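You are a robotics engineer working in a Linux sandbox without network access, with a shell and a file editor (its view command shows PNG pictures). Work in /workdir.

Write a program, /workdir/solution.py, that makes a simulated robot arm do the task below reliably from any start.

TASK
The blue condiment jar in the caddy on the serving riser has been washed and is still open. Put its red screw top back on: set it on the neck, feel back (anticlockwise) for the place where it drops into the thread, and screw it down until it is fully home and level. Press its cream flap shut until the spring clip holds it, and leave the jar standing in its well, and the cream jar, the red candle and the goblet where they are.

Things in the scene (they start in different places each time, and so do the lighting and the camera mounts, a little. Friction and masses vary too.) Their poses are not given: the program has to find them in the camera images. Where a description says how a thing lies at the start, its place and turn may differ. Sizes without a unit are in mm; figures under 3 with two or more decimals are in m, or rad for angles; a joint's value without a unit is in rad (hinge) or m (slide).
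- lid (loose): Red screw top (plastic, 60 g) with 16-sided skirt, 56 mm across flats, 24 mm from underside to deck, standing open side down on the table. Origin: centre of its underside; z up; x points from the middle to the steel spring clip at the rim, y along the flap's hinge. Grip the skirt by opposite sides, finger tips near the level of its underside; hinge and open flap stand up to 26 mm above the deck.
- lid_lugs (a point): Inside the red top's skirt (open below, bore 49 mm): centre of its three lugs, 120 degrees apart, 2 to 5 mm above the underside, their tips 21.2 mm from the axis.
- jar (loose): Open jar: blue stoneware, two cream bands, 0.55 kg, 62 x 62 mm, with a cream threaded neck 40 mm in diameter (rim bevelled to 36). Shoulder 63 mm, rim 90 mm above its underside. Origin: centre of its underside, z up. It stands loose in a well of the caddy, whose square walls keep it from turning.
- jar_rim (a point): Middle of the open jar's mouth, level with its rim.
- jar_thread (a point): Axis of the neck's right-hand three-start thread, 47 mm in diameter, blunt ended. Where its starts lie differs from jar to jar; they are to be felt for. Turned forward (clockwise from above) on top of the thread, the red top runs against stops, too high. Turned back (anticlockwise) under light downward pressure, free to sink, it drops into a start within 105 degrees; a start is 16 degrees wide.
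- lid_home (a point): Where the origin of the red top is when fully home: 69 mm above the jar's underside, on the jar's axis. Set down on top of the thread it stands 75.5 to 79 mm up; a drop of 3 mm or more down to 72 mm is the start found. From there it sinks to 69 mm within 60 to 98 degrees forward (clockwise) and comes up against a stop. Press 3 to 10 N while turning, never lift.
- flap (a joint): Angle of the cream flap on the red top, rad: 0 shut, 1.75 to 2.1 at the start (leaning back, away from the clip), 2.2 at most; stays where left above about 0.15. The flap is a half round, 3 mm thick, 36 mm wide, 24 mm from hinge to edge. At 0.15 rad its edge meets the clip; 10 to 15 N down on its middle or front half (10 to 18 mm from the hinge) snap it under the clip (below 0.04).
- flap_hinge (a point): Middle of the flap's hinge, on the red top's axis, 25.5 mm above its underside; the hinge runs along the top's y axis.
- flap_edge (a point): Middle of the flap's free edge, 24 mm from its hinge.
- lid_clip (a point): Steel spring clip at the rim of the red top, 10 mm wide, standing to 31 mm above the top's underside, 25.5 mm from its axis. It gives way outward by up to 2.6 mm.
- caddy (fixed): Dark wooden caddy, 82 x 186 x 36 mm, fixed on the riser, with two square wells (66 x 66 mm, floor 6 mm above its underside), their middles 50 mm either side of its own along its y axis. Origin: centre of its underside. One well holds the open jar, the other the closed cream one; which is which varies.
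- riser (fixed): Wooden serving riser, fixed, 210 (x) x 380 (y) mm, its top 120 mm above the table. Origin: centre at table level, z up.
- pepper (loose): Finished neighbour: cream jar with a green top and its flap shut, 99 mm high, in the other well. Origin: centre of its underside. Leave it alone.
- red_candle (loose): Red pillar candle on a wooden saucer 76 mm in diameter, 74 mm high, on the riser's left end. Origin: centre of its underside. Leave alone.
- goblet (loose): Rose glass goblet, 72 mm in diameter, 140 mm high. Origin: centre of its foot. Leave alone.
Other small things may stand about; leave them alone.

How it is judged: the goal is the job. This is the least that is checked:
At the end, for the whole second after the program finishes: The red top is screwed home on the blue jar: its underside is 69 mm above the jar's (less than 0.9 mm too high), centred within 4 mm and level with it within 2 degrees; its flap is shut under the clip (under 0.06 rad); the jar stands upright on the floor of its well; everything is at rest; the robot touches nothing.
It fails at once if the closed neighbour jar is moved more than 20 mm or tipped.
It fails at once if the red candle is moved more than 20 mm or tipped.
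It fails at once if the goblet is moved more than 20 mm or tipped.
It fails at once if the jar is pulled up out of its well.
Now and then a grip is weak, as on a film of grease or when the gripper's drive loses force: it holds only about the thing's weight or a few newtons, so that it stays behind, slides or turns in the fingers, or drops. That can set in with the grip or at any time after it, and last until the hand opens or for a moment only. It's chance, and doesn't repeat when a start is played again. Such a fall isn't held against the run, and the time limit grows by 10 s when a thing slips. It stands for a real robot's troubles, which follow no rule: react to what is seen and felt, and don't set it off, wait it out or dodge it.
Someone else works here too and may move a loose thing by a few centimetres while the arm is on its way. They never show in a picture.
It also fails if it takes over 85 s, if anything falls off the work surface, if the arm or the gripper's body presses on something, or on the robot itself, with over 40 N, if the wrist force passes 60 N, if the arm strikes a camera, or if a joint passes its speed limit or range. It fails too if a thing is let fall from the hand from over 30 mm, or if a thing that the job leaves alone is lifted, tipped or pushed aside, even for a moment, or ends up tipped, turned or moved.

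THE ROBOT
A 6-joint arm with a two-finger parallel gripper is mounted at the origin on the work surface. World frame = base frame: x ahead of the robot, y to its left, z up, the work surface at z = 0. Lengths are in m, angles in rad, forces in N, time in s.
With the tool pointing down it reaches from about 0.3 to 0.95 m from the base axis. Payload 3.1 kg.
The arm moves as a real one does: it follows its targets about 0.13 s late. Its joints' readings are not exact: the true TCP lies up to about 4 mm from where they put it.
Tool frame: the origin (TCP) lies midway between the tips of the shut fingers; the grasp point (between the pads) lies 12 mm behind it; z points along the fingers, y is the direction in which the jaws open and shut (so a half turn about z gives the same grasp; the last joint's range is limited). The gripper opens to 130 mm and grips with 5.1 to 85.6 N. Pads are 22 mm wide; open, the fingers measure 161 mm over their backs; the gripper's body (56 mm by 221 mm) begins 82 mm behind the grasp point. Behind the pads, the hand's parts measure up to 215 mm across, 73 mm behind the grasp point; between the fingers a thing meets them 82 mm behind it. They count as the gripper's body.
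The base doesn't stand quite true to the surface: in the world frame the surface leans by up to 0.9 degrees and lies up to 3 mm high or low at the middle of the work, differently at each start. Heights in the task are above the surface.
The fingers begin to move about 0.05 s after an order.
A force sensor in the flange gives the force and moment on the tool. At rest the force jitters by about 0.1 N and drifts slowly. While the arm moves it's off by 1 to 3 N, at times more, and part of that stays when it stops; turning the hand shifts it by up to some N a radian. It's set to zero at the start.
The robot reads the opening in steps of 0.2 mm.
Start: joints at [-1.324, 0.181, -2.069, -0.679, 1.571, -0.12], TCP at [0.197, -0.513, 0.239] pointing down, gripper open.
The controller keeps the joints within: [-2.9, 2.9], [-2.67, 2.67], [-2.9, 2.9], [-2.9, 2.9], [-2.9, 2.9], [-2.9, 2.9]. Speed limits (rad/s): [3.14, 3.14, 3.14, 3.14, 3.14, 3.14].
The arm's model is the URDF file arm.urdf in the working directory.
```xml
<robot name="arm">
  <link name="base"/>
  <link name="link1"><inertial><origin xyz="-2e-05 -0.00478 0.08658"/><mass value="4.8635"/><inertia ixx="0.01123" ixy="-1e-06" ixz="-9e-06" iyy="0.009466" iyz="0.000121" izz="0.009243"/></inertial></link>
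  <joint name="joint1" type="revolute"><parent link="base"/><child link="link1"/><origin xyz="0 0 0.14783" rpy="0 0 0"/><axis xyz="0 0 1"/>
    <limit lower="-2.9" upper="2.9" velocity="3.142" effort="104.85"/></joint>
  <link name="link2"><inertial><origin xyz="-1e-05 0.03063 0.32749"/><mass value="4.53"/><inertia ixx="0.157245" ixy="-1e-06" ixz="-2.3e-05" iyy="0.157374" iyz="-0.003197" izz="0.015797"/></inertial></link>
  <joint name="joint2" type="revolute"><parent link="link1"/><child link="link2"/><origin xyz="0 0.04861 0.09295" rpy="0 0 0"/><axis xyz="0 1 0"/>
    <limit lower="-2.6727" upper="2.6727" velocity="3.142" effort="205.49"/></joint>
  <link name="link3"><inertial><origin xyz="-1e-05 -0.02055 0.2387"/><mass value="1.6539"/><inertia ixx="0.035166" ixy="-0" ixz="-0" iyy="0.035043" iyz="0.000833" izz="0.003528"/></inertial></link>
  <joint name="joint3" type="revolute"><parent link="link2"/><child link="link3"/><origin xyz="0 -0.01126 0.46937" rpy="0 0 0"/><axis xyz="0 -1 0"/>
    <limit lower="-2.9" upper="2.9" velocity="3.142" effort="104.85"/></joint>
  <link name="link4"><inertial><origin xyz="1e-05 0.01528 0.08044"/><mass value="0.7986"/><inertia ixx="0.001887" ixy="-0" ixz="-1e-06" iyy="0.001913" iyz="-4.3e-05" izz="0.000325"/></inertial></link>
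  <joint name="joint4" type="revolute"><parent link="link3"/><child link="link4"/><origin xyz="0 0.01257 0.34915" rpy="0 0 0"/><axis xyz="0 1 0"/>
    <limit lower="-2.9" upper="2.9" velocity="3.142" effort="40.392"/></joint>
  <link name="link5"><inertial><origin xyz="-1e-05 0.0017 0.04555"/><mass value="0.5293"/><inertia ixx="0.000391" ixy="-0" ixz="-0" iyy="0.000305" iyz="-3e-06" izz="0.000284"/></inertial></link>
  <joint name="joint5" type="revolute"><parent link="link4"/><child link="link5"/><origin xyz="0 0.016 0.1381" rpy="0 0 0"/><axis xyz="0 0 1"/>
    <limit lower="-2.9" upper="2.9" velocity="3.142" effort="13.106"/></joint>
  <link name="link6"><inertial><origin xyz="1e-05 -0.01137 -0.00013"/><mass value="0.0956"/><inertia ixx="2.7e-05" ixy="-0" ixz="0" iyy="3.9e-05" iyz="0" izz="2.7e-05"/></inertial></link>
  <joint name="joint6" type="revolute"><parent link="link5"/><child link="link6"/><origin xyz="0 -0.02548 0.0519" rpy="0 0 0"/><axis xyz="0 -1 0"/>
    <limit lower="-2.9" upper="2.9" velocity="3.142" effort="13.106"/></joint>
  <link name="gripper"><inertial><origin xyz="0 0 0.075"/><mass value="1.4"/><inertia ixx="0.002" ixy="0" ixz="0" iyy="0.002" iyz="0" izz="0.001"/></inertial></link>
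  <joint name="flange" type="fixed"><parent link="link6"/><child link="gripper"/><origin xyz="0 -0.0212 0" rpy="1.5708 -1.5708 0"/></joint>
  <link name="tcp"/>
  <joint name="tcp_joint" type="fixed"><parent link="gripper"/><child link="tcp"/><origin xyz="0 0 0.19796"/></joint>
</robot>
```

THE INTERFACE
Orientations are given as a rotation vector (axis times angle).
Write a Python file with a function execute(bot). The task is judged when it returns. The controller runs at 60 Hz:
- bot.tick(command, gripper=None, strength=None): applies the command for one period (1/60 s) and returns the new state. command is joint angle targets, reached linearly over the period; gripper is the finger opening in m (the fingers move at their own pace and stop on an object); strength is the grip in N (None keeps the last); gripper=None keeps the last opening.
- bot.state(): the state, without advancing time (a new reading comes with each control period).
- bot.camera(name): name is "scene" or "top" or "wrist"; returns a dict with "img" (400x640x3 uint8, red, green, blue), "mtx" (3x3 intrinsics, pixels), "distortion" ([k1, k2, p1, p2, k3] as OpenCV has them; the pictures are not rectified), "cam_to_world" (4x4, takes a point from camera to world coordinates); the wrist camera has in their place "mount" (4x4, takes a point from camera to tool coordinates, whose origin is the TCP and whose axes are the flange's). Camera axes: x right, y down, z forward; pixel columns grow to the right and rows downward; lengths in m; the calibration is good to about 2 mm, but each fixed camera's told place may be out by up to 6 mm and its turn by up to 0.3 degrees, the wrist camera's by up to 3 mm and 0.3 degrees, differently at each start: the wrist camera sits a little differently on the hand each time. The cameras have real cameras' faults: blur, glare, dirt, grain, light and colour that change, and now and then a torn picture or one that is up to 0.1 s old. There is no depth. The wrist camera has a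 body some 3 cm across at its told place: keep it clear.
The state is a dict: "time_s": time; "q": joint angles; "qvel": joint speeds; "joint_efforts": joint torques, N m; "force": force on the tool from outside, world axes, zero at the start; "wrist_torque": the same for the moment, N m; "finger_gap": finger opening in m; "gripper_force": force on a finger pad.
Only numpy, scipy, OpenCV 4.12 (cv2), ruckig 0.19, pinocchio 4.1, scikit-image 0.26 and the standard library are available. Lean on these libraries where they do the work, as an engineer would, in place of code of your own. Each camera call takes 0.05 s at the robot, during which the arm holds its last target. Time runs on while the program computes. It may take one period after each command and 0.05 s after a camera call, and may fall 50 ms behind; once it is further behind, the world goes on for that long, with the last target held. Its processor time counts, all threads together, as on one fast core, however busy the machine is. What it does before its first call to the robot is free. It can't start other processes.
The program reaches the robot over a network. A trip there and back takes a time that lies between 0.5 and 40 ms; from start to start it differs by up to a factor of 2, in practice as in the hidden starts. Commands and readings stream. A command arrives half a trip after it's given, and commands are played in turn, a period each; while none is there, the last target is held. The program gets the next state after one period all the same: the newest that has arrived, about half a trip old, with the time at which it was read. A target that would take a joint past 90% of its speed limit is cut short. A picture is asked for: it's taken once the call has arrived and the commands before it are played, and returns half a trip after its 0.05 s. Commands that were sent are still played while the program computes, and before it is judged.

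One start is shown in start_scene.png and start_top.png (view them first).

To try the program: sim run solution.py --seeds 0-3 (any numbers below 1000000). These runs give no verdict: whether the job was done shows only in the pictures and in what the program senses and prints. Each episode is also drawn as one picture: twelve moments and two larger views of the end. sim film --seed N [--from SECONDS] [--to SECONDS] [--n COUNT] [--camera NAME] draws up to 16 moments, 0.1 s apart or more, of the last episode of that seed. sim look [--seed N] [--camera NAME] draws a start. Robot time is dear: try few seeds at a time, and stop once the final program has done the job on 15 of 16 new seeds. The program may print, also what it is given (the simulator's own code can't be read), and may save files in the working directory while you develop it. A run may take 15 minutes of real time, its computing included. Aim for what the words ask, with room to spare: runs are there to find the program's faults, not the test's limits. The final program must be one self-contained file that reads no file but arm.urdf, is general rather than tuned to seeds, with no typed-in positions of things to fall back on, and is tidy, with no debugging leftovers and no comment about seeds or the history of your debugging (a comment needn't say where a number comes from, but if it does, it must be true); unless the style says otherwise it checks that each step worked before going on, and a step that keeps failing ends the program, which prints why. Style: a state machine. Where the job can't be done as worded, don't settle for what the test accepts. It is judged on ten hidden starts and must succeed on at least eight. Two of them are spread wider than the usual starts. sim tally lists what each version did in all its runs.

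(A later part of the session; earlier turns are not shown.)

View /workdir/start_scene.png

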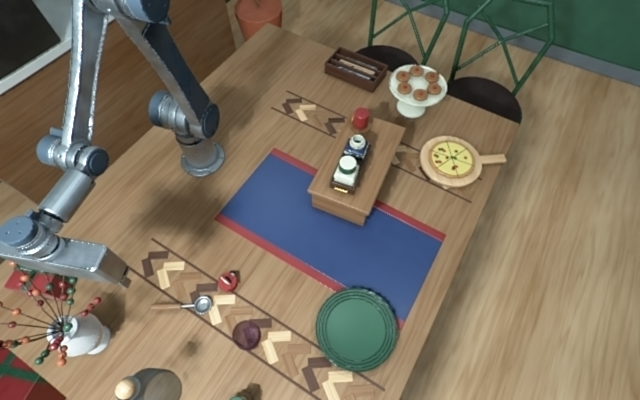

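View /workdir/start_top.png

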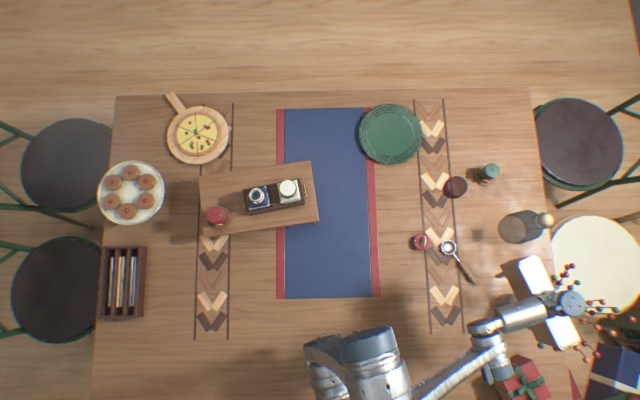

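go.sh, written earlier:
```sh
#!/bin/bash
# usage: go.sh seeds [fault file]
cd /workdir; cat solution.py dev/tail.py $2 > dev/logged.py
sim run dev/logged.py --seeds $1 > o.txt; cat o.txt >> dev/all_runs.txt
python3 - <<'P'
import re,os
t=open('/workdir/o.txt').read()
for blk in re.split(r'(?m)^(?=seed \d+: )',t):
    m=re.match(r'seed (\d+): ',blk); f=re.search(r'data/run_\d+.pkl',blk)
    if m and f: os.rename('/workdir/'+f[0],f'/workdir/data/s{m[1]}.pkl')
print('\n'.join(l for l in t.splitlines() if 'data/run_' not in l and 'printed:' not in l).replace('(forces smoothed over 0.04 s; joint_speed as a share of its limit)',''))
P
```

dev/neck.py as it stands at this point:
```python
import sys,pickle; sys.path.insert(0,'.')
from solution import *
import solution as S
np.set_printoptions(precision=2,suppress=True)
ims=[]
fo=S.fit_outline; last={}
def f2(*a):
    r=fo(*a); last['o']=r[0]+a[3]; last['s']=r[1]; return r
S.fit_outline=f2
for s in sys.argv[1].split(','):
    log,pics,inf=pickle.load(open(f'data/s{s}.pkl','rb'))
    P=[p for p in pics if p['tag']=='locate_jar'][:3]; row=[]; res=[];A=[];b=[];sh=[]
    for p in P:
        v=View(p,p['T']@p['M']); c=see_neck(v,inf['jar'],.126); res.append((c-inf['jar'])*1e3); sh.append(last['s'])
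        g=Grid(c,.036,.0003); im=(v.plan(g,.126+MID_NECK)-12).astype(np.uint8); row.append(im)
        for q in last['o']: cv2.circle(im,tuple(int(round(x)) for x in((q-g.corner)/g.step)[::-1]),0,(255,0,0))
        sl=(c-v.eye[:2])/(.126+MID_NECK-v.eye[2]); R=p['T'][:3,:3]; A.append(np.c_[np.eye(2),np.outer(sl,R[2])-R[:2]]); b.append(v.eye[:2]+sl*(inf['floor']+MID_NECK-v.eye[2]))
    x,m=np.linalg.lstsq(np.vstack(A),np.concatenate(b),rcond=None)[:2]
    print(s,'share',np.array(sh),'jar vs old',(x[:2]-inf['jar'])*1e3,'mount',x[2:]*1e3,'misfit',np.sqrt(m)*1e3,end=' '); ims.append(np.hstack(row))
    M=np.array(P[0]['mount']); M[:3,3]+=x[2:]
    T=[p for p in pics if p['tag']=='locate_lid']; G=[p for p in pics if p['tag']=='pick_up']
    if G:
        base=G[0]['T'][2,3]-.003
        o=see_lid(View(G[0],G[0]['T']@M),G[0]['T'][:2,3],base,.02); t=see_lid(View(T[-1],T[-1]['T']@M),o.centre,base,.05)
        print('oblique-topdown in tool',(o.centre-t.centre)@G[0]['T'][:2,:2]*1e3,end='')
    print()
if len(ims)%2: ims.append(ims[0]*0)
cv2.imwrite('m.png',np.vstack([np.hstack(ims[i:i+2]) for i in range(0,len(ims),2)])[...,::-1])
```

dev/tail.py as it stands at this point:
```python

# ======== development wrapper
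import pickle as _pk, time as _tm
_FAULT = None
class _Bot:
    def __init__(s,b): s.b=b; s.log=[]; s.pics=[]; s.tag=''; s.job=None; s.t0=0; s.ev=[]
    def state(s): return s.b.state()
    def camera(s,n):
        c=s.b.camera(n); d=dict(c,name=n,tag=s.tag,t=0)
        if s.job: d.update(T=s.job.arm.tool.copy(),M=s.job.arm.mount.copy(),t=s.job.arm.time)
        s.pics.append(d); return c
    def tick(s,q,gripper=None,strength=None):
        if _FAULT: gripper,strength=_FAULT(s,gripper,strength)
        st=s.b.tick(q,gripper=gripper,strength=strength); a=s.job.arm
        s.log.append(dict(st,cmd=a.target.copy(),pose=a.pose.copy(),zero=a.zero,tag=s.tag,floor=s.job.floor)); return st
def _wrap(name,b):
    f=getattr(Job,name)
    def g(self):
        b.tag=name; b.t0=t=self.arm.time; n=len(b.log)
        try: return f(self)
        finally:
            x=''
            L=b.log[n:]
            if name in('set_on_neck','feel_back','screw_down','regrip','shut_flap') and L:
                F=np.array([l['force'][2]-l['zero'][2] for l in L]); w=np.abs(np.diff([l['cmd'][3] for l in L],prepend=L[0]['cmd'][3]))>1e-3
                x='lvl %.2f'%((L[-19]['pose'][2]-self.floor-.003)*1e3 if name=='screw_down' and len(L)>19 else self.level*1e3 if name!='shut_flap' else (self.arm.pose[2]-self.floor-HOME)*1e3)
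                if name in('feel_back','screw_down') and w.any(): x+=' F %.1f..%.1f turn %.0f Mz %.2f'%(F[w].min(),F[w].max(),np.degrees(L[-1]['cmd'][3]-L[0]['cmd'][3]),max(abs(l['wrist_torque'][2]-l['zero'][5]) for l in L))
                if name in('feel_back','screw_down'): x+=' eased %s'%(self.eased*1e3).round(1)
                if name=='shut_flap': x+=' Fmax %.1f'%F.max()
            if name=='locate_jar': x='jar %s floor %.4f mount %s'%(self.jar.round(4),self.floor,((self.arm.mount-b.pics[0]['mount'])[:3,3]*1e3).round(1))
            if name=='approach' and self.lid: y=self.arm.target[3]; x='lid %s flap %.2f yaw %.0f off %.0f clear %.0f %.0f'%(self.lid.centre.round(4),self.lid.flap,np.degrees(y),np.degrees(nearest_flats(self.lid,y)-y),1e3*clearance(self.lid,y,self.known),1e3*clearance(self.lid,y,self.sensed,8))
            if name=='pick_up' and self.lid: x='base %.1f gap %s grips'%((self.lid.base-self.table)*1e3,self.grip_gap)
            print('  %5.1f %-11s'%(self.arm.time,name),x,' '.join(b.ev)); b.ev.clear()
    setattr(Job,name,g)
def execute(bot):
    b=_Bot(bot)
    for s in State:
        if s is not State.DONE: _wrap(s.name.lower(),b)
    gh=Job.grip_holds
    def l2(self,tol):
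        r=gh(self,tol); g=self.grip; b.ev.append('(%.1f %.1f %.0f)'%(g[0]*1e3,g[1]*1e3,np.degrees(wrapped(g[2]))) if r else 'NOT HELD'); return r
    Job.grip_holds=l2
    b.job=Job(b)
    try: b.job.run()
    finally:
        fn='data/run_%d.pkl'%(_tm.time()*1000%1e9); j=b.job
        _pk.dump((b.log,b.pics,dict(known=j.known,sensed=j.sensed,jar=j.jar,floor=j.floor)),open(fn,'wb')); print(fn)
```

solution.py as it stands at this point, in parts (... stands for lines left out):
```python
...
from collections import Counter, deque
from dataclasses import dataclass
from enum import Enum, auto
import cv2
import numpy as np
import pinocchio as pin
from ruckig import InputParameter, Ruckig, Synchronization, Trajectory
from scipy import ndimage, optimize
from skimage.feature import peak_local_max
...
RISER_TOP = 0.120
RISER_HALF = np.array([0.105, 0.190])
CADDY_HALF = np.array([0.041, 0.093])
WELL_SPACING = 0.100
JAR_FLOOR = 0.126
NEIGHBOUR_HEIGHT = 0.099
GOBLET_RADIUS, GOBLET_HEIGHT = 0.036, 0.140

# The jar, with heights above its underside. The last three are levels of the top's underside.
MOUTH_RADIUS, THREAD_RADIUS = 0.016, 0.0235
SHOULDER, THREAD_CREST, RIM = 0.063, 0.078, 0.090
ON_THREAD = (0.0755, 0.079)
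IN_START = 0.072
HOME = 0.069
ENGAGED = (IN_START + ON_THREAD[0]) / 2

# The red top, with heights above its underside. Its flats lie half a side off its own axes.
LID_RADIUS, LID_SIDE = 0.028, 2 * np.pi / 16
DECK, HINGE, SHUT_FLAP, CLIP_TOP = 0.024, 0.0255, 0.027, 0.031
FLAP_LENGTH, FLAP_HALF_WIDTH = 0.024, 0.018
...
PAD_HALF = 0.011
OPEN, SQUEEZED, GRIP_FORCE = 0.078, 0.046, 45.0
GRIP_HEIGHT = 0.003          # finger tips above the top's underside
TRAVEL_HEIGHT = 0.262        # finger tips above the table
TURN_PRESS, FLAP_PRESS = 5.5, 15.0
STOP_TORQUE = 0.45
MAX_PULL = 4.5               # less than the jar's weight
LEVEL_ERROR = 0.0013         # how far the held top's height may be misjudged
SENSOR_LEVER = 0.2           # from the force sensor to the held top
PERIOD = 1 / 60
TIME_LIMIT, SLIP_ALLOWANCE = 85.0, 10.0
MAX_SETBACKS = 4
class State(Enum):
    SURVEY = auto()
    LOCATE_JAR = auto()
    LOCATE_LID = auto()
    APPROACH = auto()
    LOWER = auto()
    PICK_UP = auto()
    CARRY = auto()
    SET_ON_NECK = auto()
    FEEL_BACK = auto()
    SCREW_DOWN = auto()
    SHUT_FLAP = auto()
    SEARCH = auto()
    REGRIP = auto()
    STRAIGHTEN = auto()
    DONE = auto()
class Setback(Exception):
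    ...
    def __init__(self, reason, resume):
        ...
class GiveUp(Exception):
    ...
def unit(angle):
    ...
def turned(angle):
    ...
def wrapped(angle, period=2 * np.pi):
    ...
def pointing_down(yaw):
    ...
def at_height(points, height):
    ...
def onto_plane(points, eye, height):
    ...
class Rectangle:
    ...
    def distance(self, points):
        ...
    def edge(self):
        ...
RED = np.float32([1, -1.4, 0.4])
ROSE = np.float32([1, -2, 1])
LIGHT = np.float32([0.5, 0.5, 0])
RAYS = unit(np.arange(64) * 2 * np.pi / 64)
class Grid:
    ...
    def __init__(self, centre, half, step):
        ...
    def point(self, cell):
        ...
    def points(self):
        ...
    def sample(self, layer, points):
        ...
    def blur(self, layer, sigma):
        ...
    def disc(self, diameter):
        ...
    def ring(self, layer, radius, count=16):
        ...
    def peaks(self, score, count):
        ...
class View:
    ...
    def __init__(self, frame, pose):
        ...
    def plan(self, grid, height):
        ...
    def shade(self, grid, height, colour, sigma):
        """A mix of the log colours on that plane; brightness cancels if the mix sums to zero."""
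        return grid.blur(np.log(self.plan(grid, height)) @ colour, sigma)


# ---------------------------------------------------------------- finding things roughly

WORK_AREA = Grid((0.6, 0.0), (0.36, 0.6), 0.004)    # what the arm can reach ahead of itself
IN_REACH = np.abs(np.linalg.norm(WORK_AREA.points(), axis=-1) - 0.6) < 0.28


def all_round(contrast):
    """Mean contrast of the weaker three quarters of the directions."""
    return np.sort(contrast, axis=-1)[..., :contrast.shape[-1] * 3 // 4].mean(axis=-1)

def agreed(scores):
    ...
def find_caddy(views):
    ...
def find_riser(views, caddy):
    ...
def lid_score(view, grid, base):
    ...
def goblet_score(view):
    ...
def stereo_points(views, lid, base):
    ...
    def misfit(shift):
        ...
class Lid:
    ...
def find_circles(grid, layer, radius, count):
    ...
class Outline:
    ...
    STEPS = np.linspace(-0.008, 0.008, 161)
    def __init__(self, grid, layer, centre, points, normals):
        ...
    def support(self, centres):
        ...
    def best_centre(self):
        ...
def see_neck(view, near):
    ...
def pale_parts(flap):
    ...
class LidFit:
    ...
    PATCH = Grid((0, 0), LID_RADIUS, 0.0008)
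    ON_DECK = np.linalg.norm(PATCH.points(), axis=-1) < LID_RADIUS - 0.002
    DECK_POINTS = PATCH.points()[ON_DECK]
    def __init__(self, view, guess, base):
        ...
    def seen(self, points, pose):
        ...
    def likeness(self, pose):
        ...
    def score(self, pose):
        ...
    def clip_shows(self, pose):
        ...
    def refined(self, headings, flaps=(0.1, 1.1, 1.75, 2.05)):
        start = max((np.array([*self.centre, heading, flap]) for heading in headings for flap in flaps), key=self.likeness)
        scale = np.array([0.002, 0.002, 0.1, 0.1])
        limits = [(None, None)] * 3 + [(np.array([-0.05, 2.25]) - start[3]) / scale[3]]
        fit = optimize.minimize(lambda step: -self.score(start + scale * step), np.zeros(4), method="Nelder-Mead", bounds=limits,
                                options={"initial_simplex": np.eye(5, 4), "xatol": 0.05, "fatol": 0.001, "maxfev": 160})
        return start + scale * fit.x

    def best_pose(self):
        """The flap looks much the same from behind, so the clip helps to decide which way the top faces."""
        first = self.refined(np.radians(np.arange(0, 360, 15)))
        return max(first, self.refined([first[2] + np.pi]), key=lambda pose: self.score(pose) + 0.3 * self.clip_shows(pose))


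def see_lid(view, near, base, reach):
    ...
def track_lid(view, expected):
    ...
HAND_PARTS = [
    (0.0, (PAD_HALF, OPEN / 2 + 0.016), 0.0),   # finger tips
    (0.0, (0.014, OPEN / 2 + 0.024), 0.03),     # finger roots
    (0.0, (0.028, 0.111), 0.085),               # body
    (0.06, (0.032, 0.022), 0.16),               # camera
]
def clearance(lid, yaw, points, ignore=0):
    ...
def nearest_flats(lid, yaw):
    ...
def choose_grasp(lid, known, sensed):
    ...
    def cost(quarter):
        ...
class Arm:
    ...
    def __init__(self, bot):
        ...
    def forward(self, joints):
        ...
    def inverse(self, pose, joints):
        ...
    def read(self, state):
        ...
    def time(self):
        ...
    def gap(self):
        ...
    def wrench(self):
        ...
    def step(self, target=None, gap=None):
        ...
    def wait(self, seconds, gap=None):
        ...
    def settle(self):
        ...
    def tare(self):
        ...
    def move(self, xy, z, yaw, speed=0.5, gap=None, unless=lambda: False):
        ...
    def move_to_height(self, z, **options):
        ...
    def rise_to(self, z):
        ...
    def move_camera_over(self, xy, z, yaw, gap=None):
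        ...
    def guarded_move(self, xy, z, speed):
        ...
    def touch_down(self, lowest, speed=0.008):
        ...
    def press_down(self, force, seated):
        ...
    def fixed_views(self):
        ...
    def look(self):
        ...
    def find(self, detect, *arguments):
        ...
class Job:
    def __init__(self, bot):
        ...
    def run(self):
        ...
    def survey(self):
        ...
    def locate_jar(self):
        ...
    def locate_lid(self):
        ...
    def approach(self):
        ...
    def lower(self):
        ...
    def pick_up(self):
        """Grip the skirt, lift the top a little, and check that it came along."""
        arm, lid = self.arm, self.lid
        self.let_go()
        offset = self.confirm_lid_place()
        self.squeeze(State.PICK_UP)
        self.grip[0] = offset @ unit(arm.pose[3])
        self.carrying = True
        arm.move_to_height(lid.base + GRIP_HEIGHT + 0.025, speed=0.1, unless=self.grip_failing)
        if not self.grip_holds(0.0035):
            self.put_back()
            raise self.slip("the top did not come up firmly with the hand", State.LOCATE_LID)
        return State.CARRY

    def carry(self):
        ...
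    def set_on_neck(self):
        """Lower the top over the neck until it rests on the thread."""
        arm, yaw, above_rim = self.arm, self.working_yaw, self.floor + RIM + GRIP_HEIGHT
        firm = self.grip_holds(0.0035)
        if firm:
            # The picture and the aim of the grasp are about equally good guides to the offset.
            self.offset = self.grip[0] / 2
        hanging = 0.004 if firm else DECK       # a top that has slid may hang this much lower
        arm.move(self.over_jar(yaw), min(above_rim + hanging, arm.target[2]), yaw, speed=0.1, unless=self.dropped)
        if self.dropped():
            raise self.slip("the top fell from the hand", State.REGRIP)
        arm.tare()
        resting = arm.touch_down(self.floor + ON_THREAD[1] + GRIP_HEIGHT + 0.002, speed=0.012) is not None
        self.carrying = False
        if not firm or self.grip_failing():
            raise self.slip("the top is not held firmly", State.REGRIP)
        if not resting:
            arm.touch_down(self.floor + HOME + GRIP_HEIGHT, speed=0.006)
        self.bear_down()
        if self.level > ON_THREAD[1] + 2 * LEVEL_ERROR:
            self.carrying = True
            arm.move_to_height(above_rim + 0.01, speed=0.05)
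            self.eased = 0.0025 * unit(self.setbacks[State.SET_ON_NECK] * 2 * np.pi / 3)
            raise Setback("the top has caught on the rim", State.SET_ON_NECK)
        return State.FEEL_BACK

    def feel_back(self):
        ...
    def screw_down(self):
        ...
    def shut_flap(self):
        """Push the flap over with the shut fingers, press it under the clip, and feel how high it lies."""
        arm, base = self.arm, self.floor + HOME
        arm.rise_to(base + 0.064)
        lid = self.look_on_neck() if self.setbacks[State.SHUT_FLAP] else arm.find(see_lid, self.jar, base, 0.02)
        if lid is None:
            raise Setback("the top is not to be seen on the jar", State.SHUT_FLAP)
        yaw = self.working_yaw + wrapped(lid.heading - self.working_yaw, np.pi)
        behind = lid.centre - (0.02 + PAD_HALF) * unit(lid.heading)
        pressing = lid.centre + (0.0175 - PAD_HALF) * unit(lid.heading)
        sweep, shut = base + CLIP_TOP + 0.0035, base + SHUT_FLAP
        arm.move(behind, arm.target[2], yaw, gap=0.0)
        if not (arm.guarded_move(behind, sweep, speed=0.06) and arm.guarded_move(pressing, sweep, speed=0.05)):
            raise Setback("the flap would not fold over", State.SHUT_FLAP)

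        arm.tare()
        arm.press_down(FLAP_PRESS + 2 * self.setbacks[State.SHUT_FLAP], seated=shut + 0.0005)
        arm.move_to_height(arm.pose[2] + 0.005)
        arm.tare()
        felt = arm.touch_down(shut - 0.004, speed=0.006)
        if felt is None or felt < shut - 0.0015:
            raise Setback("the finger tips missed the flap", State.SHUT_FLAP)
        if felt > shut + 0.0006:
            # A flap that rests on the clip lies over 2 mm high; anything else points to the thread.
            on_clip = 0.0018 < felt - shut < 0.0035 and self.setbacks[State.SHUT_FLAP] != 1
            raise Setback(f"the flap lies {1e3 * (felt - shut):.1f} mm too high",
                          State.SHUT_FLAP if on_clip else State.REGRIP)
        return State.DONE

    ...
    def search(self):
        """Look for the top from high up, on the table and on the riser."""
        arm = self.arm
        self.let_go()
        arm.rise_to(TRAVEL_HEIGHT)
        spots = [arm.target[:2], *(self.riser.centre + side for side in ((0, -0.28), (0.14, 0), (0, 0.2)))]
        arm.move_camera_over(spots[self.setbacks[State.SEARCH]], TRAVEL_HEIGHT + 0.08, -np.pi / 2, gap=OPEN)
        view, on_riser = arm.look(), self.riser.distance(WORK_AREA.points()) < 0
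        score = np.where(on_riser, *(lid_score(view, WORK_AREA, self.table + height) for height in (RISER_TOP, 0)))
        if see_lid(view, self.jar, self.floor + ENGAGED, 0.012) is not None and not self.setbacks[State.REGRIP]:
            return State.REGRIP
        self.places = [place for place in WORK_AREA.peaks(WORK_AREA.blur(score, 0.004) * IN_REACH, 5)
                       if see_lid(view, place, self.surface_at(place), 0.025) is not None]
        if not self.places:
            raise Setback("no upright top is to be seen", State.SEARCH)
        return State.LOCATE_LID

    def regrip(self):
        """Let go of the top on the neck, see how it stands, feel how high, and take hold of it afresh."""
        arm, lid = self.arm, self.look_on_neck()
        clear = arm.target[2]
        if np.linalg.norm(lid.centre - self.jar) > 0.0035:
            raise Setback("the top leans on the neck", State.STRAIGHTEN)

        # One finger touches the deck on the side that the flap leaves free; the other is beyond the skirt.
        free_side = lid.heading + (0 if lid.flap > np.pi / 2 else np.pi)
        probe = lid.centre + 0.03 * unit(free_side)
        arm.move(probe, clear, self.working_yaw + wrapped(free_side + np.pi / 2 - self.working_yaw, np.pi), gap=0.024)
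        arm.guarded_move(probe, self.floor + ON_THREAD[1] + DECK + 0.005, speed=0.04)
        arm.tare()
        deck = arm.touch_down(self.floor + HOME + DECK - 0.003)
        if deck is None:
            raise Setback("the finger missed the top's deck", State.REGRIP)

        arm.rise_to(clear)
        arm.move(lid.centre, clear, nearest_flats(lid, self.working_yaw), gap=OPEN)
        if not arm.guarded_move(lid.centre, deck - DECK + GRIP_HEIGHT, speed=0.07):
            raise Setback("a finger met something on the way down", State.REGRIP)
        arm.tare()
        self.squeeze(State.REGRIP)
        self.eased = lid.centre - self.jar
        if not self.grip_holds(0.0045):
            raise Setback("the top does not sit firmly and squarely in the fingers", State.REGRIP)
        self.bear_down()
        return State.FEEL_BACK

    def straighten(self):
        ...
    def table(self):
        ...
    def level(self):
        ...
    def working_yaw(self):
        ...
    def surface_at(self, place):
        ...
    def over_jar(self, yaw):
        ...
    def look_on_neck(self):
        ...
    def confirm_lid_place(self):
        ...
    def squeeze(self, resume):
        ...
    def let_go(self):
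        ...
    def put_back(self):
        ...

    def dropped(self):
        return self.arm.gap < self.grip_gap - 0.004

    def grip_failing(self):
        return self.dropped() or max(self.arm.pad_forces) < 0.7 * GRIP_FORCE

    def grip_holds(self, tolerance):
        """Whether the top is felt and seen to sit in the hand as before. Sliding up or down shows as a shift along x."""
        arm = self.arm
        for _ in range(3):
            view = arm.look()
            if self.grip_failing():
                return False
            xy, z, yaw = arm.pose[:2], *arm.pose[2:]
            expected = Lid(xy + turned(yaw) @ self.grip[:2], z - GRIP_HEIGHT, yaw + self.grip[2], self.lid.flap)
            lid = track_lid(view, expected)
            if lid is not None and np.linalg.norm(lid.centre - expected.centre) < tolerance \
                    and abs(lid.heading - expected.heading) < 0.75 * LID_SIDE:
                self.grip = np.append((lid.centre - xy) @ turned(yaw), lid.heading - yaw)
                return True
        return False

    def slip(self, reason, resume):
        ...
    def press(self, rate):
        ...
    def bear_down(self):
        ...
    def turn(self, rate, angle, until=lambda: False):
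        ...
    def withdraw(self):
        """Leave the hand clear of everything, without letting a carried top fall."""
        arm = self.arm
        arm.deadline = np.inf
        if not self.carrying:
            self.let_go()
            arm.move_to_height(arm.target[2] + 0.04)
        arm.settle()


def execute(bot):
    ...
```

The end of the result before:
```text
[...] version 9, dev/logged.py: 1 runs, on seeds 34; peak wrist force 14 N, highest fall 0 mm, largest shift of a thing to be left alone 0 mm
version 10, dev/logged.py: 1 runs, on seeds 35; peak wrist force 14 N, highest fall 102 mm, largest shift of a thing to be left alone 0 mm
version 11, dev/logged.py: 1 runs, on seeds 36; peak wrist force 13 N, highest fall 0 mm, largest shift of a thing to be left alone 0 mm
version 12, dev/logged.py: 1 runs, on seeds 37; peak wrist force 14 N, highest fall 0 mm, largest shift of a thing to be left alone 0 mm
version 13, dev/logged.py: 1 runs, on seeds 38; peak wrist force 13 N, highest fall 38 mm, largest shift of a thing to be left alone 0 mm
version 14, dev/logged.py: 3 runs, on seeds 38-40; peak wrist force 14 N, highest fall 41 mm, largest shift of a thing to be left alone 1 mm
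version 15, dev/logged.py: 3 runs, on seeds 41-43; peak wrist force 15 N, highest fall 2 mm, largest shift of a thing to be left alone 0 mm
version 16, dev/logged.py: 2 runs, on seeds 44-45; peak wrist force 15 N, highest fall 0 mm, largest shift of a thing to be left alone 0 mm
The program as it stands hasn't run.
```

```bash
cd /workdir && cp solution.py dev/solution_before_tidy.py && python3 - <<'P'
s=open('solution.py').read()
def rep(a,b,n=1):
    global s
    assert s.count(a)==n,(a,s.count(a))
    s=s.replace(a,b)
rep('''# The jar, with heights above its underside. The last three are levels of the top's underside.
MOUTH_RADIUS, THREAD_RADIUS = 0.016, 0.0235
SHOULDER, THREAD_CREST, RIM = 0.063, 0.078, 0.090
ON_THREAD''','''# The jar, with heights above its underside.
MOUTH_RADIUS, THREAD_RADIUS = 0.016, 0.0235
SHOULDER, THREAD_CREST, RIM = 0.063, 0.078, 0.090

# Levels of the top's underside above the jar's.
ON_THREAD''')
rep('''WORK_AREA = Grid((0.6, 0.0), (0.36, 0.6), 0.004)    # what the arm can reach ahead of itself
IN_REACH = np.abs(np.linalg.norm(WORK_AREA.points(), axis=-1) - 0.6) < 0.28''','''# The table ahead of the arm, and the ring of it that the hand reaches pointing down.
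WORK_AREA = Grid((0.6, 0.0), (0.36, 0.6), 0.004)
IN_REACH = np.abs(np.linalg.norm(WORK_AREA.points(), axis=-1) - 0.6) < 0.28''')
rep('self.grip_holds(0.0035)','self.grip_holds()',4)
rep('self.grip_holds(0.0045)','self.grip_holds(tolerance=0.0045)')
rep('''    def grip_holds(self, tolerance):
        """Whether the top is felt and seen to sit in the hand as before. Sliding up or down shows as a shift along x."""''','''    def grip_holds(self, tolerance=0.0035):
        """Whether the top is felt and seen to sit in the hand as before. Sliding up or down shows as a shift."""''')
rep('''        start = max((np.array([*self.centre, heading, flap]) for heading in headings for flap in flaps), key=self.likeness)
''','''        start = max((np.array([*self.centre, heading, flap]) for heading in headings for flap in flaps),
                    key=self.likeness)
''')
rep('''        fit = optimize.minimize(lambda step: -self.score(start + scale * step), np.zeros(4), method="Nelder-Mead", bounds=limits,
                                options={"initial_simplex": np.eye(5, 4), "xatol": 0.05, "fatol": 0.001, "maxfev": 160})
''','''        options = {"initial_simplex": np.eye(5, 4), "xatol": 0.05, "fatol": 0.001, "maxfev": 160}
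        fit = optimize.minimize(lambda step: -self.score(start + scale * step), np.zeros(4),
                                method="Nelder-Mead", bounds=limits, options=options)
''')
rep('''        return max(first, self.refined([first[2] + np.pi]), key=lambda pose: self.score(pose) + 0.3 * self.clip_shows(pose))
''','''        second = self.refined([first[2] + np.pi])
        return max(first, second, key=lambda pose: self.score(pose) + 0.3 * self.clip_shows(pose))
''')
rep('''            # A flap that rests on the clip lies over 2 mm high; anything else points to the thread.
            on_clip = 0.0018 < felt - shut < 0.0035 and self.setbacks[State.SHUT_FLAP] != 1
            raise Setback(f"the flap lies {1e3 * (felt - shut):.1f} mm too high",
                          State.SHUT_FLAP if on_clip else State.REGRIP)
''','''            # A flap that rests on the clip lies about 2.6 mm high. Any other height points to the thread,
            # and so does a second press in vain.
            on_clip, second_press = 0.0018 < felt - shut < 0.0035, self.setbacks[State.SHUT_FLAP] == 1
            raise Setback(f"the flap lies {1e3 * (felt - shut):.1f} mm too high",
                          State.SHUT_FLAP if on_clip and not second_press else State.REGRIP)
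''')
rep('''        if see_lid(view, self.jar, self.floor + ENGAGED, 0.012) is not None and not self.setbacks[State.REGRIP]:
            return State.REGRIP
''','''        neck_tried = self.setbacks[State.REGRIP] > 0
        if not neck_tried and see_lid(view, self.jar, self.floor + ENGAGED, 0.012) is not None:
            return State.REGRIP
''')
rep('''            arm.move_to_height(arm.target[2] + 0.04)
''','''            arm.rise_to(self.table + TRAVEL_HEIGHT)
''')
open('solution.py','w').write(s)
P
awk 'length>120{print FILENAME": "FNR": "length}' solution.py; tail -12 solution.py | cat -A | tail -6; python3 -m pyflakes solution.py 2>&1 | head; python3 -c "import solution"; cat dev/f_off.py | tail -30; ls dev
```

```text
            arm.rise_to(self.table + TRAVEL_HEIGHT)$
        arm.settle()$
$
$
def execute(bot):$
    Job(bot).run()$
_S={}
_tick=_Bot.tick
def _t2(s,*a,**k):
    st=_tick(s,*a,**k)
    if _S.get('spoof'): st=dict(st,gripper_force=45.)
    return st
_Bot.tick=_t2
def _FAULT(b,g,st):
    a=b.job.arm
    if 't' not in _S and _when(b,a): _S['t']=a.time; _S['spoof']=1; print('   inject',_KIND,'at %.1f'%a.time,a.pose.round(3))
    if 't' in _S and not _S.get('done'):
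        if g is not None and g>.06: _S.update(done=1,spoof=0); return g,st
        if a.time<_S['t']+_DUR: return _GAP,_STR
        _S['done']=1; return SQUEEZED,st
    return g,st
_oj=Job.over_jar
def _oj2(self,yaw):
    p=_oj(self,yaw)
    return p+_OFF*unit(1.0+100*self.floor*100) if not _S.get('done') else p
Job.over_jar=_oj2
_KIND,_DUR,_GAP,_STR,_OFF='off',0,None,45,.003
_when=lambda b,a: b.tag=='regrip'
a1.py
a2.py
a3.py
a4.py
a5.py
a6.py
a7.py
all_runs.txt
base.py
det.py
dump.py
e1.py
e2.py
e2_tail.py
ecc.py
f6.py
f_askew.py
f_base.py
f_behind.py
f_drop.py
f_hover.py
f_lift.py
f_off.py
f_slide.py
f_turn.py
go.sh
inhand.py
logged.py
neck.py
neck2.py
obst.py
off.txt
ortho.py
p1.py
plot.py
reach.py
show.py
solution_before_tidy.py
srch.py
stress.py
stress2.py
tail.py
tr.py
```

```bash
cd /workdir && sed "s/'off',0,None,45,.003/'off',0,None,45,.0055/" dev/f_off.py > dev/f_off5.py && dev/go.sh 45 dev/f_off5.py | grep -v -E 'survey|drawn|lower  |carry  '
```

```text
seed 45: stopped at 18.41 s: the program stopped with an error, or used up its computing time (18.41 s, 0.23 s of it while the program computed)
  peaks : {'wrist_N': 8.56, 'joint_speed': 0.73}
    Traceback (most recent call last):
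      File "/workdir/dev/logged.py", line 1154, in execute
        try: b.job.run()
             ~~~~~~~~~^^
      File "/workdir/dev/logged.py", line 692, in run
        state = handlers[state]()
      File "/workdir/dev/logged.py", line 1130, in g
        try: return f(self)
                    ~^^^^^^
      File "/workdir/dev/logged.py", line 805, in pick_up
        if not self.grip_holds():
               ~~~~~~~~~~~~~~~^^
    TypeError: execute.<locals>.l2() missing 1 required positional argument: 'tol'
        8.8 locate_jar  jar [0.5878 0.0074] floor 0.1264 mount [ 0.5 -1.1  0. ] 
       11.8 locate_lid   
       13.9 approach    lid [ 0.4731 -0.2052] flap 2.01 yaw -95 off 0 clear 87 101 
       18.4 pick_up     base 1.6 gap 0.05586 grips 
1 run
```

```bash
cd /workdir && sed -i 's/def l2(self,tol):/def l2(self,**k):/; s/r=gh(self,tol)/r=gh(self,**k)/' dev/tail.py && dev/go.sh 45 dev/f_off5.py | grep -v -E 'survey|drawn|lower  |carry  '
```

```text
seed 45: ran (32.12 s, 0.17 s of it while the program computed)
  peaks : {'wrist_N': 8.72, 'joint_speed': 0.73}
        8.8 locate_jar  jar [0.5878 0.0074] floor 0.1264 mount [ 0.5 -1.1  0. ] 
       11.8 locate_lid   
       13.8 approach    lid [ 0.4732 -0.2049] flap 2.04 yaw -95 off 0 clear 87 101 
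       18.6 pick_up     base 1.6 gap 0.05586 grips (2.0 1.4 170)
       23.3 set_on_neck lvl 94.37 (2.1 0.6 172)
    23.3 s, SET_ON_NECK: the top has caught on the rim; resuming at SET_ON_NECK.
       25.6 set_on_neck lvl 94.30 (2.1 0.2 172)
    25.6 s, SET_ON_NECK: the top has caught on the rim; resuming at SET_ON_NECK.
       27.8 set_on_neck lvl 93.87 (2.0 0.2 172)
    27.8 s, SET_ON_NECK: the top has caught on the rim; resuming at SET_ON_NECK.
       30.5 set_on_neck lvl 94.83 (2.0 0.2 173)
    Stopped in SET_ON_NECK: it keeps failing: the top has caught on the rim.
1 run
```

```bash
cd /workdir && python3 - <<'P'
import pickle,numpy as np
log,pics,info=pickle.load(open('data/s45.pkl','rb'))
print(info['jar'],info['floor'])
L=[l for l in log if l['tag']=='set_on_neck']
for l in L[::4]:
    w=np.append(l['force'],l['wrist_torque'])-l['zero']
    if w[2]>2.5:
        F,M=w[:3],w[3:]
        r=np.array([0,0,-0.2]); M2=M-np.cross(r,F)
        print('%.2f'%l['time_s'],'lvl %.1f'%((l['pose'][2]-info['floor']-.003)*1e3),'off',((l['pose'][:2]-info['jar'])*1e3).round(1),'F',F.round(1),'M',M.round(2),'cop',(np.array([-M2[1],M2[0]])/F[2]*1e3).round(0))
P
```

```text
[0.5878  0.00745] 0.126376879047575
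22.73 lvl 87.6 off [-2.1  5.5] F [-2.1  0.5  4.7] M [ 0.    0.48 -0.01] cop [-14. -23.]
22.80 lvl 87.5 off [-2.1  5.5] F [-2.2  0.5  4.2] M [ 0.01  0.5  -0.05] cop [-14. -20.]
22.87 lvl 87.5 off [-2.1  5.4] F [-2.4  0.1  4.5] M [ 0.    0.52 -0.06] cop [-7. -4.]
22.93 lvl 87.5 off [-2.1  5.4] F [-2.4  0.1  4.4] M [ 0.01  0.53 -0.05] cop [-13.  -2.]
23.00 lvl 87.5 off [-2.1  5.4] F [-2.5  0.3  4.1] M [ 0.02  0.55 -0.05] cop [-15. -12.]
23.07 lvl 87.4 off [-2.2  5.4] F [-1.1  0.5  5.9] M [-0.01  0.23 -0.03] cop [ -1. -19.]
24.93 lvl 87.6 off [0.2 5.5] F [-1.5  0.6  2.7] M [ 0.01  0.28 -0.01] cop [  9. -42.]
25.00 lvl 87.4 off [0.5 5.5] F [-1.7  0.6  4.9] M [ 0.    0.42 -0.03] cop [-18. -26.]
25.07 lvl 87.4 off [0.5 5.5] F [-1.6  0.9  4.4] M [ 0.01  0.45 -0.05] cop [-32. -39.]
25.13 lvl 87.4 off [0.5 5.5] F [-2.   1.   4.7] M [ 0.02  0.48 -0.05] cop [-19. -38.]
25.20 lvl 87.4 off [0.5 5.5] F [-1.9  1.   4.5] M [ 0.01  0.49 -0.05] cop [-21. -44.]
25.27 lvl 87.4 off [0.4 5.5] F [-1.8  1.   5.5] M [ 0.01  0.37 -0.04] cop [ -3. -32.]
25.33 lvl 87.2 off [0.2 5.5] F [1.1 1.1 5.7] M [-0.02 -0.19  0.01] cop [ -5. -43.]
27.20 lvl 89.6 off [-3.4  7.9] F [-2.1  0.3  4.3] M [ 0.02  0.46 -0.02] cop [-10.  -9.]
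27.27 lvl 89.4 off [-3.3  7.8] F [-2.8  0.5  5.9] M [ 0.05  0.58 -0.06] cop [-4. -8.]
27.33 lvl 89.4 off [-3.3  7.8] F [-2.5  0.7  6.1] M [ 0.04  0.61 -0.07] cop [-17. -15.]
27.40 lvl 89.4 off [-3.3  7.8] F [-2.7  1.1  5.8] M [ 0.04  0.6  -0.06] cop [-11. -29.]
27.47 lvl 89.4 off [-3.3  7.8] F [-2.8  1.2  5.5] M [ 0.04  0.61 -0.06] cop [ -7. -35.]
27.53 lvl 89.4 off [-3.3  7.8] F [-2.6  1.   5.6] M [ 0.04  0.61 -0.06] cop [-16. -30.]
27.60 lvl 89.4 off [-3.4  7.8] F [-1.3  0.7  4.9] M [ 0.01  0.16 -0.  ] cop [ 21. -27.]
29.87 lvl 84.4 off [-3.3  2.5] F [ 0.  -2.3  3.7] M [-0.55  0.07 -0.05] cop [-21. -26.]
29.93 lvl 84.2 off [-3.2  2.5] F [-0.1 -3.1  4.3] M [-0.68  0.14 -0.05] cop [-28. -12.]
30.00 lvl 84.2 off [-3.2  2.6] F [-0.7 -3.9  4.2] M [-0.79  0.19 -0.06] cop [-11.  -1.]
30.07 lvl 84.2 off [-3.2  2.6] F [-0.8 -3.9  4.7] M [-0.87  0.21 -0.07] cop [-10. -19.]
30.13 lvl 84.2 off [-3.2  2.7] F [-0.  -4.6  5.3] M [-0.99  0.1  -0.06] cop [-19. -14.]
30.20 lvl 84.1 off [-3.3  2.7] F [ 0.8 -4.8  6.8] M [-1.12 -0.15 -0.03] cop [ -2. -23.]
30.27 lvl 84.2 off [-3.7  2.9] F [ 1.6 -4.4  3.2] M [-0.93 -0.55  0.26] cop [ 69. -15.]
```

```bash
cd /workdir && cat > dev/f_high.py <<'P'
_S={}
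_turn=Job.turn
def _turn2(self,rate,angle,until=lambda:False):
    if rate<0 and not _S.get('done'):
        _S['done']=1; print('   inject early stop')
        _turn(self,rate,angle,until=lambda:self.level<HOME+0.0011); return True
    return _turn(self,rate,angle,until)
Job.turn=_turn2
P
dev/go.sh 45 dev/f_high.py | grep -v -E 'survey|drawn|lower  |carry  '
```

```text
seed 45: ran (76.48 s, 0.28 s of it while the program computed)
  peaks : {'wrist_N': 16.45, 'joint_speed': 0.73}
        8.8 locate_jar  jar [0.5878 0.0074] floor 0.1264 mount [ 0.5 -1.1  0. ] 
       11.8 locate_lid   
       13.8 approach    lid [ 0.4732 -0.2049] flap 2.04 yaw -95 off 0 clear 87 101 
       18.6 pick_up     base 1.6 gap 0.05586 grips (2.0 1.4 170)
       24.2 set_on_neck lvl 76.06 (2.1 0.6 172)
       31.4 feel_back   lvl 71.85 F 2.2..9.5 turn 71 Mz 0.16 eased [0.2 1.1] NOT HELD
    31.4 s, FEEL_BACK: the top has shifted in the fingers; resuming at REGRIP.
       41.3 regrip      lvl 71.69 (1.4 0.4 -124)
       41.5 feel_back   lvl 71.64 eased [-0.2  0.9] (1.5 0.4 -124)
       inject early stop
       44.1 screw_down  lvl 69.96 F 3.1..6.4 turn -48 Mz 0.09 eased [-0.7  0.9] (1.7 0.7 -122)
       52.7 shut_flap   lvl 28.07 Fmax 15.3 
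    52.7 s, SHUT_FLAP: the flap lies 1.1 mm too high; resuming at REGRIP.
       62.8 regrip      lvl 69.94 (1.3 0.1 -164)
       63.0 feel_back   lvl 69.95 eased [-1.7  0. ] (1.4 0.3 -164)
       65.8 screw_down  lvl 69.08 F 3.7..6.2 turn -42 Mz 0.59 eased [-1.8  0. ] (1.9 0.7 -163)
       74.2 shut_flap   lvl 27.03 Fmax 14.1 
    Done: the top is screwed home and its flap is shut.
1 run
```

```bash
cd /workdir && cat dev/show.py | head -40; python3 - <<'P'
import pickle,numpy as np,cv2
import solution as S
log,pics,info=pickle.load(open('data/s45.pkl','rb'))
L=[l for l in log if l['tag']=='feel_back' and l['time_s']<32]
print('pad',min(l['gripper_force'] for l in L),max(l['gripper_force'] for l in L),'gap',min(l['finger_gap'] for l in L),max(l['finger_gap'] for l in L))
ims=[]
for p in pics:
    if p['name']=='wrist' and p['tag'] in('set_on_neck','feel_back') and p['t']<33:
        T=p['T']; v=S.View(p,T@p['M']); yaw=np.arctan2(T[1,0],T[0,0])
        e=S.Lid(T[:2,3]+S.turned(yaw)@[.0021,.0006],T[2,3]-.003,yaw+np.radians(172),2.04)
        fit=S.LidFit(v,e.centre,e.base); pose=fit.refined([e.heading],[e.flap])
        print(p['tag'],'%.1f'%p['t'],'off',((pose[:2]-T[:2,3])@S.turned(yaw)*1e3).round(1),'head %.0f flap %.2f like %.2f score %.2f'%(np.degrees(S.wrapped(pose[2]-yaw)),pose[3],fit.likeness(pose),fit.score(pose)))
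        ims.append(p['img'][:,:,::-1])
cv2.imwrite('m.png',np.vstack([np.hstack(ims[:2]),np.hstack(ims[2:4])]))
P
```

View /workdir/m.png

```text
import pickle,sys,cv2,numpy as np
log,pics=pickle.load(open(f'data/s{sys.argv[1]}.pkl','rb'))[:2]
im=[]
for p in pics[1:]:
    if p['name']!='wrist' or (len(sys.argv)>2 and p['tag'] not in sys.argv[2]): continue
    i=p['img'][120:280,240:400]; i=cv2.resize((255*(i/255)**.75).astype(np.uint8),None,fx=2,fy=2,interpolation=cv2.INTER_CUBIC); cv2.putText(i,f"{p['tag']} {p['t']:.1f}",(5,20),0,.6,(255,255,0),2); im.append(i)
while len(im)%5: im.append(im[0]*0)
cv2.imwrite('m.png',np.vstack([np.hstack(im[i:i+5]) for i in range(0,len(im),5)])[...,::-1])
pad 44.993253599095624 45.00780764152296 gap 0.05586 0.05586
set_on_neck 21.1 off [2.  0.7] head 171 flap 1.86 like 0.84 score 1.31
feel_back 31.1 off [1.4 0.5] head 172 flap 2.14 like 0.67 score 1.14
feel_back 31.2 off [1.4 0.6] head 172 flap 2.14 like 0.66 score 1.14
feel_back 31.4 off [1.5 0.6] head 172 flap 2.13 like 0.66 score 1.14
```

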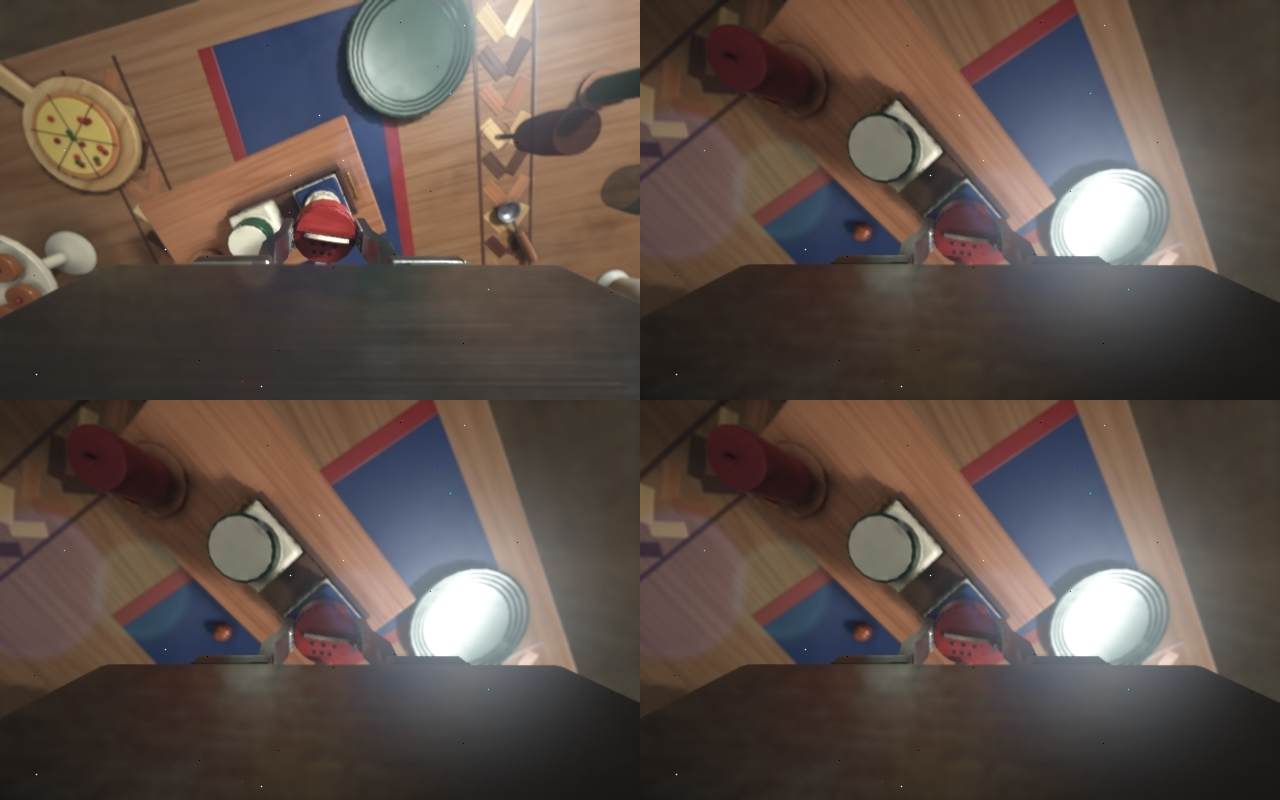

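```bash
cd /workdir && cat dev/det.py; ls data | head -80 | tr '\n' ' '
```

```text
# offline check of see_lid on saved pictures: must find the top from offset guesses, must not find one elsewhere
import sys,pickle,glob,time; sys.path.insert(0,'.')
from solution import *
rng=np.random.default_rng(0); n=bad=fp=nn=0; tt=[]
for f in sorted(glob.glob('data/s[0-9]*.pkl')):
    log,pics,inf=pickle.load(open(f,'rb')); base=inf['floor']-.126
    G=[p for p in pics if p['tag']=='pick_up']; P=[p for p in pics if p['tag']=='locate_lid']
    if not G: continue
    p=P[-1]; v=View(p,p['T']@p['M']); L0=see_lid(v,v.eye[:2],base,.085)
    if L0 is None: print(f,'NONE'); continue
    for k in range(4):
        t=time.process_time(); L=see_lid(v,L0.centre+rng.uniform(-.06,.06,2),base,.085); tt.append(time.process_time()-t); n+=1
        if L is None or np.linalg.norm(L.centre-L0.centre)>.001 or abs(wrapped(L.heading-L0.heading))>.1: bad+=1; print(f,'off',L,L0)
    for k in range(8):
        near=L0.centre+.17*unit(k*np.pi/4); L=see_lid(v,near,base,.085); nn+=1
        if L is not None and np.linalg.norm(L.centre-L0.centre)>.005:
            ft=LidFit(v,L.centre,base); q=np.r_[L.centre,L.heading,L.flap]; fp+=1; print(f,'false',q.round(2),'%.2f %.2f %.2f'%(ft.likeness(q),ft.outline.support(q[:2]),ft.contrast))
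    ft=LidFit(v,L0.centre,base); q=np.r_[L0.centre,L0.heading,L0.flap]; out='%s true %.2f %.2f %.2f'%(f,ft.likeness(q),ft.outline.support(q[:2]),ft.contrast)
    for p in [p for p in pics if p['tag'] in('shut_flap','regrip')][:1]:
        v=View(p,p['T']@p['M']); L=see_lid(v,inf['jar'],inf['floor']+HOME,.02)
        if L is None: out+=' flap NONE'
        else: ft=LidFit(v,L.centre,L.base); q=np.r_[L.centre,L.heading,L.flap]; out+='  on jar %.2f %.2f %.2f'%(ft.likeness(q),ft.outline.support(q[:2]),ft.contrast)
    print(out)
print(bad,n,fp,nn,np.mean(tt))
e1_1.pkl e2_774507.pkl s0.pkl s1.pkl s11.pkl s2.pkl s20.pkl s21.pkl s27.pkl s3.pkl s30.pkl s31.pkl s32.pkl s33.pkl s34.pkl s35.pkl s36.pkl s37.pkl s38.pkl s39.pkl s4.pkl s40.pkl s41.pkl s42.pkl s43.pkl s44.pkl s45.pkl s5.pkl s6.pkl s7.pkl s8.pkl s9.pkl start_000.pkl start_001.pkl start_002.pkl start_003.pkl start_004.pkl start_005.pkl start_006.pkl start_007.pkl start_008.pkl start_009.pkl start_010.pkl start_011.pkl start_012.pkl start_013.pkl start_014.pkl start_015.pkl start_016.pkl start_017.pkl start_018.pkl start_019.pkl start_020.pkl start_021.pkl start_022.pkl start_023.pkl start_024.pkl start_025.pkl start_026.pkl start_027.pkl start_028.pkl start_029.pkl
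```

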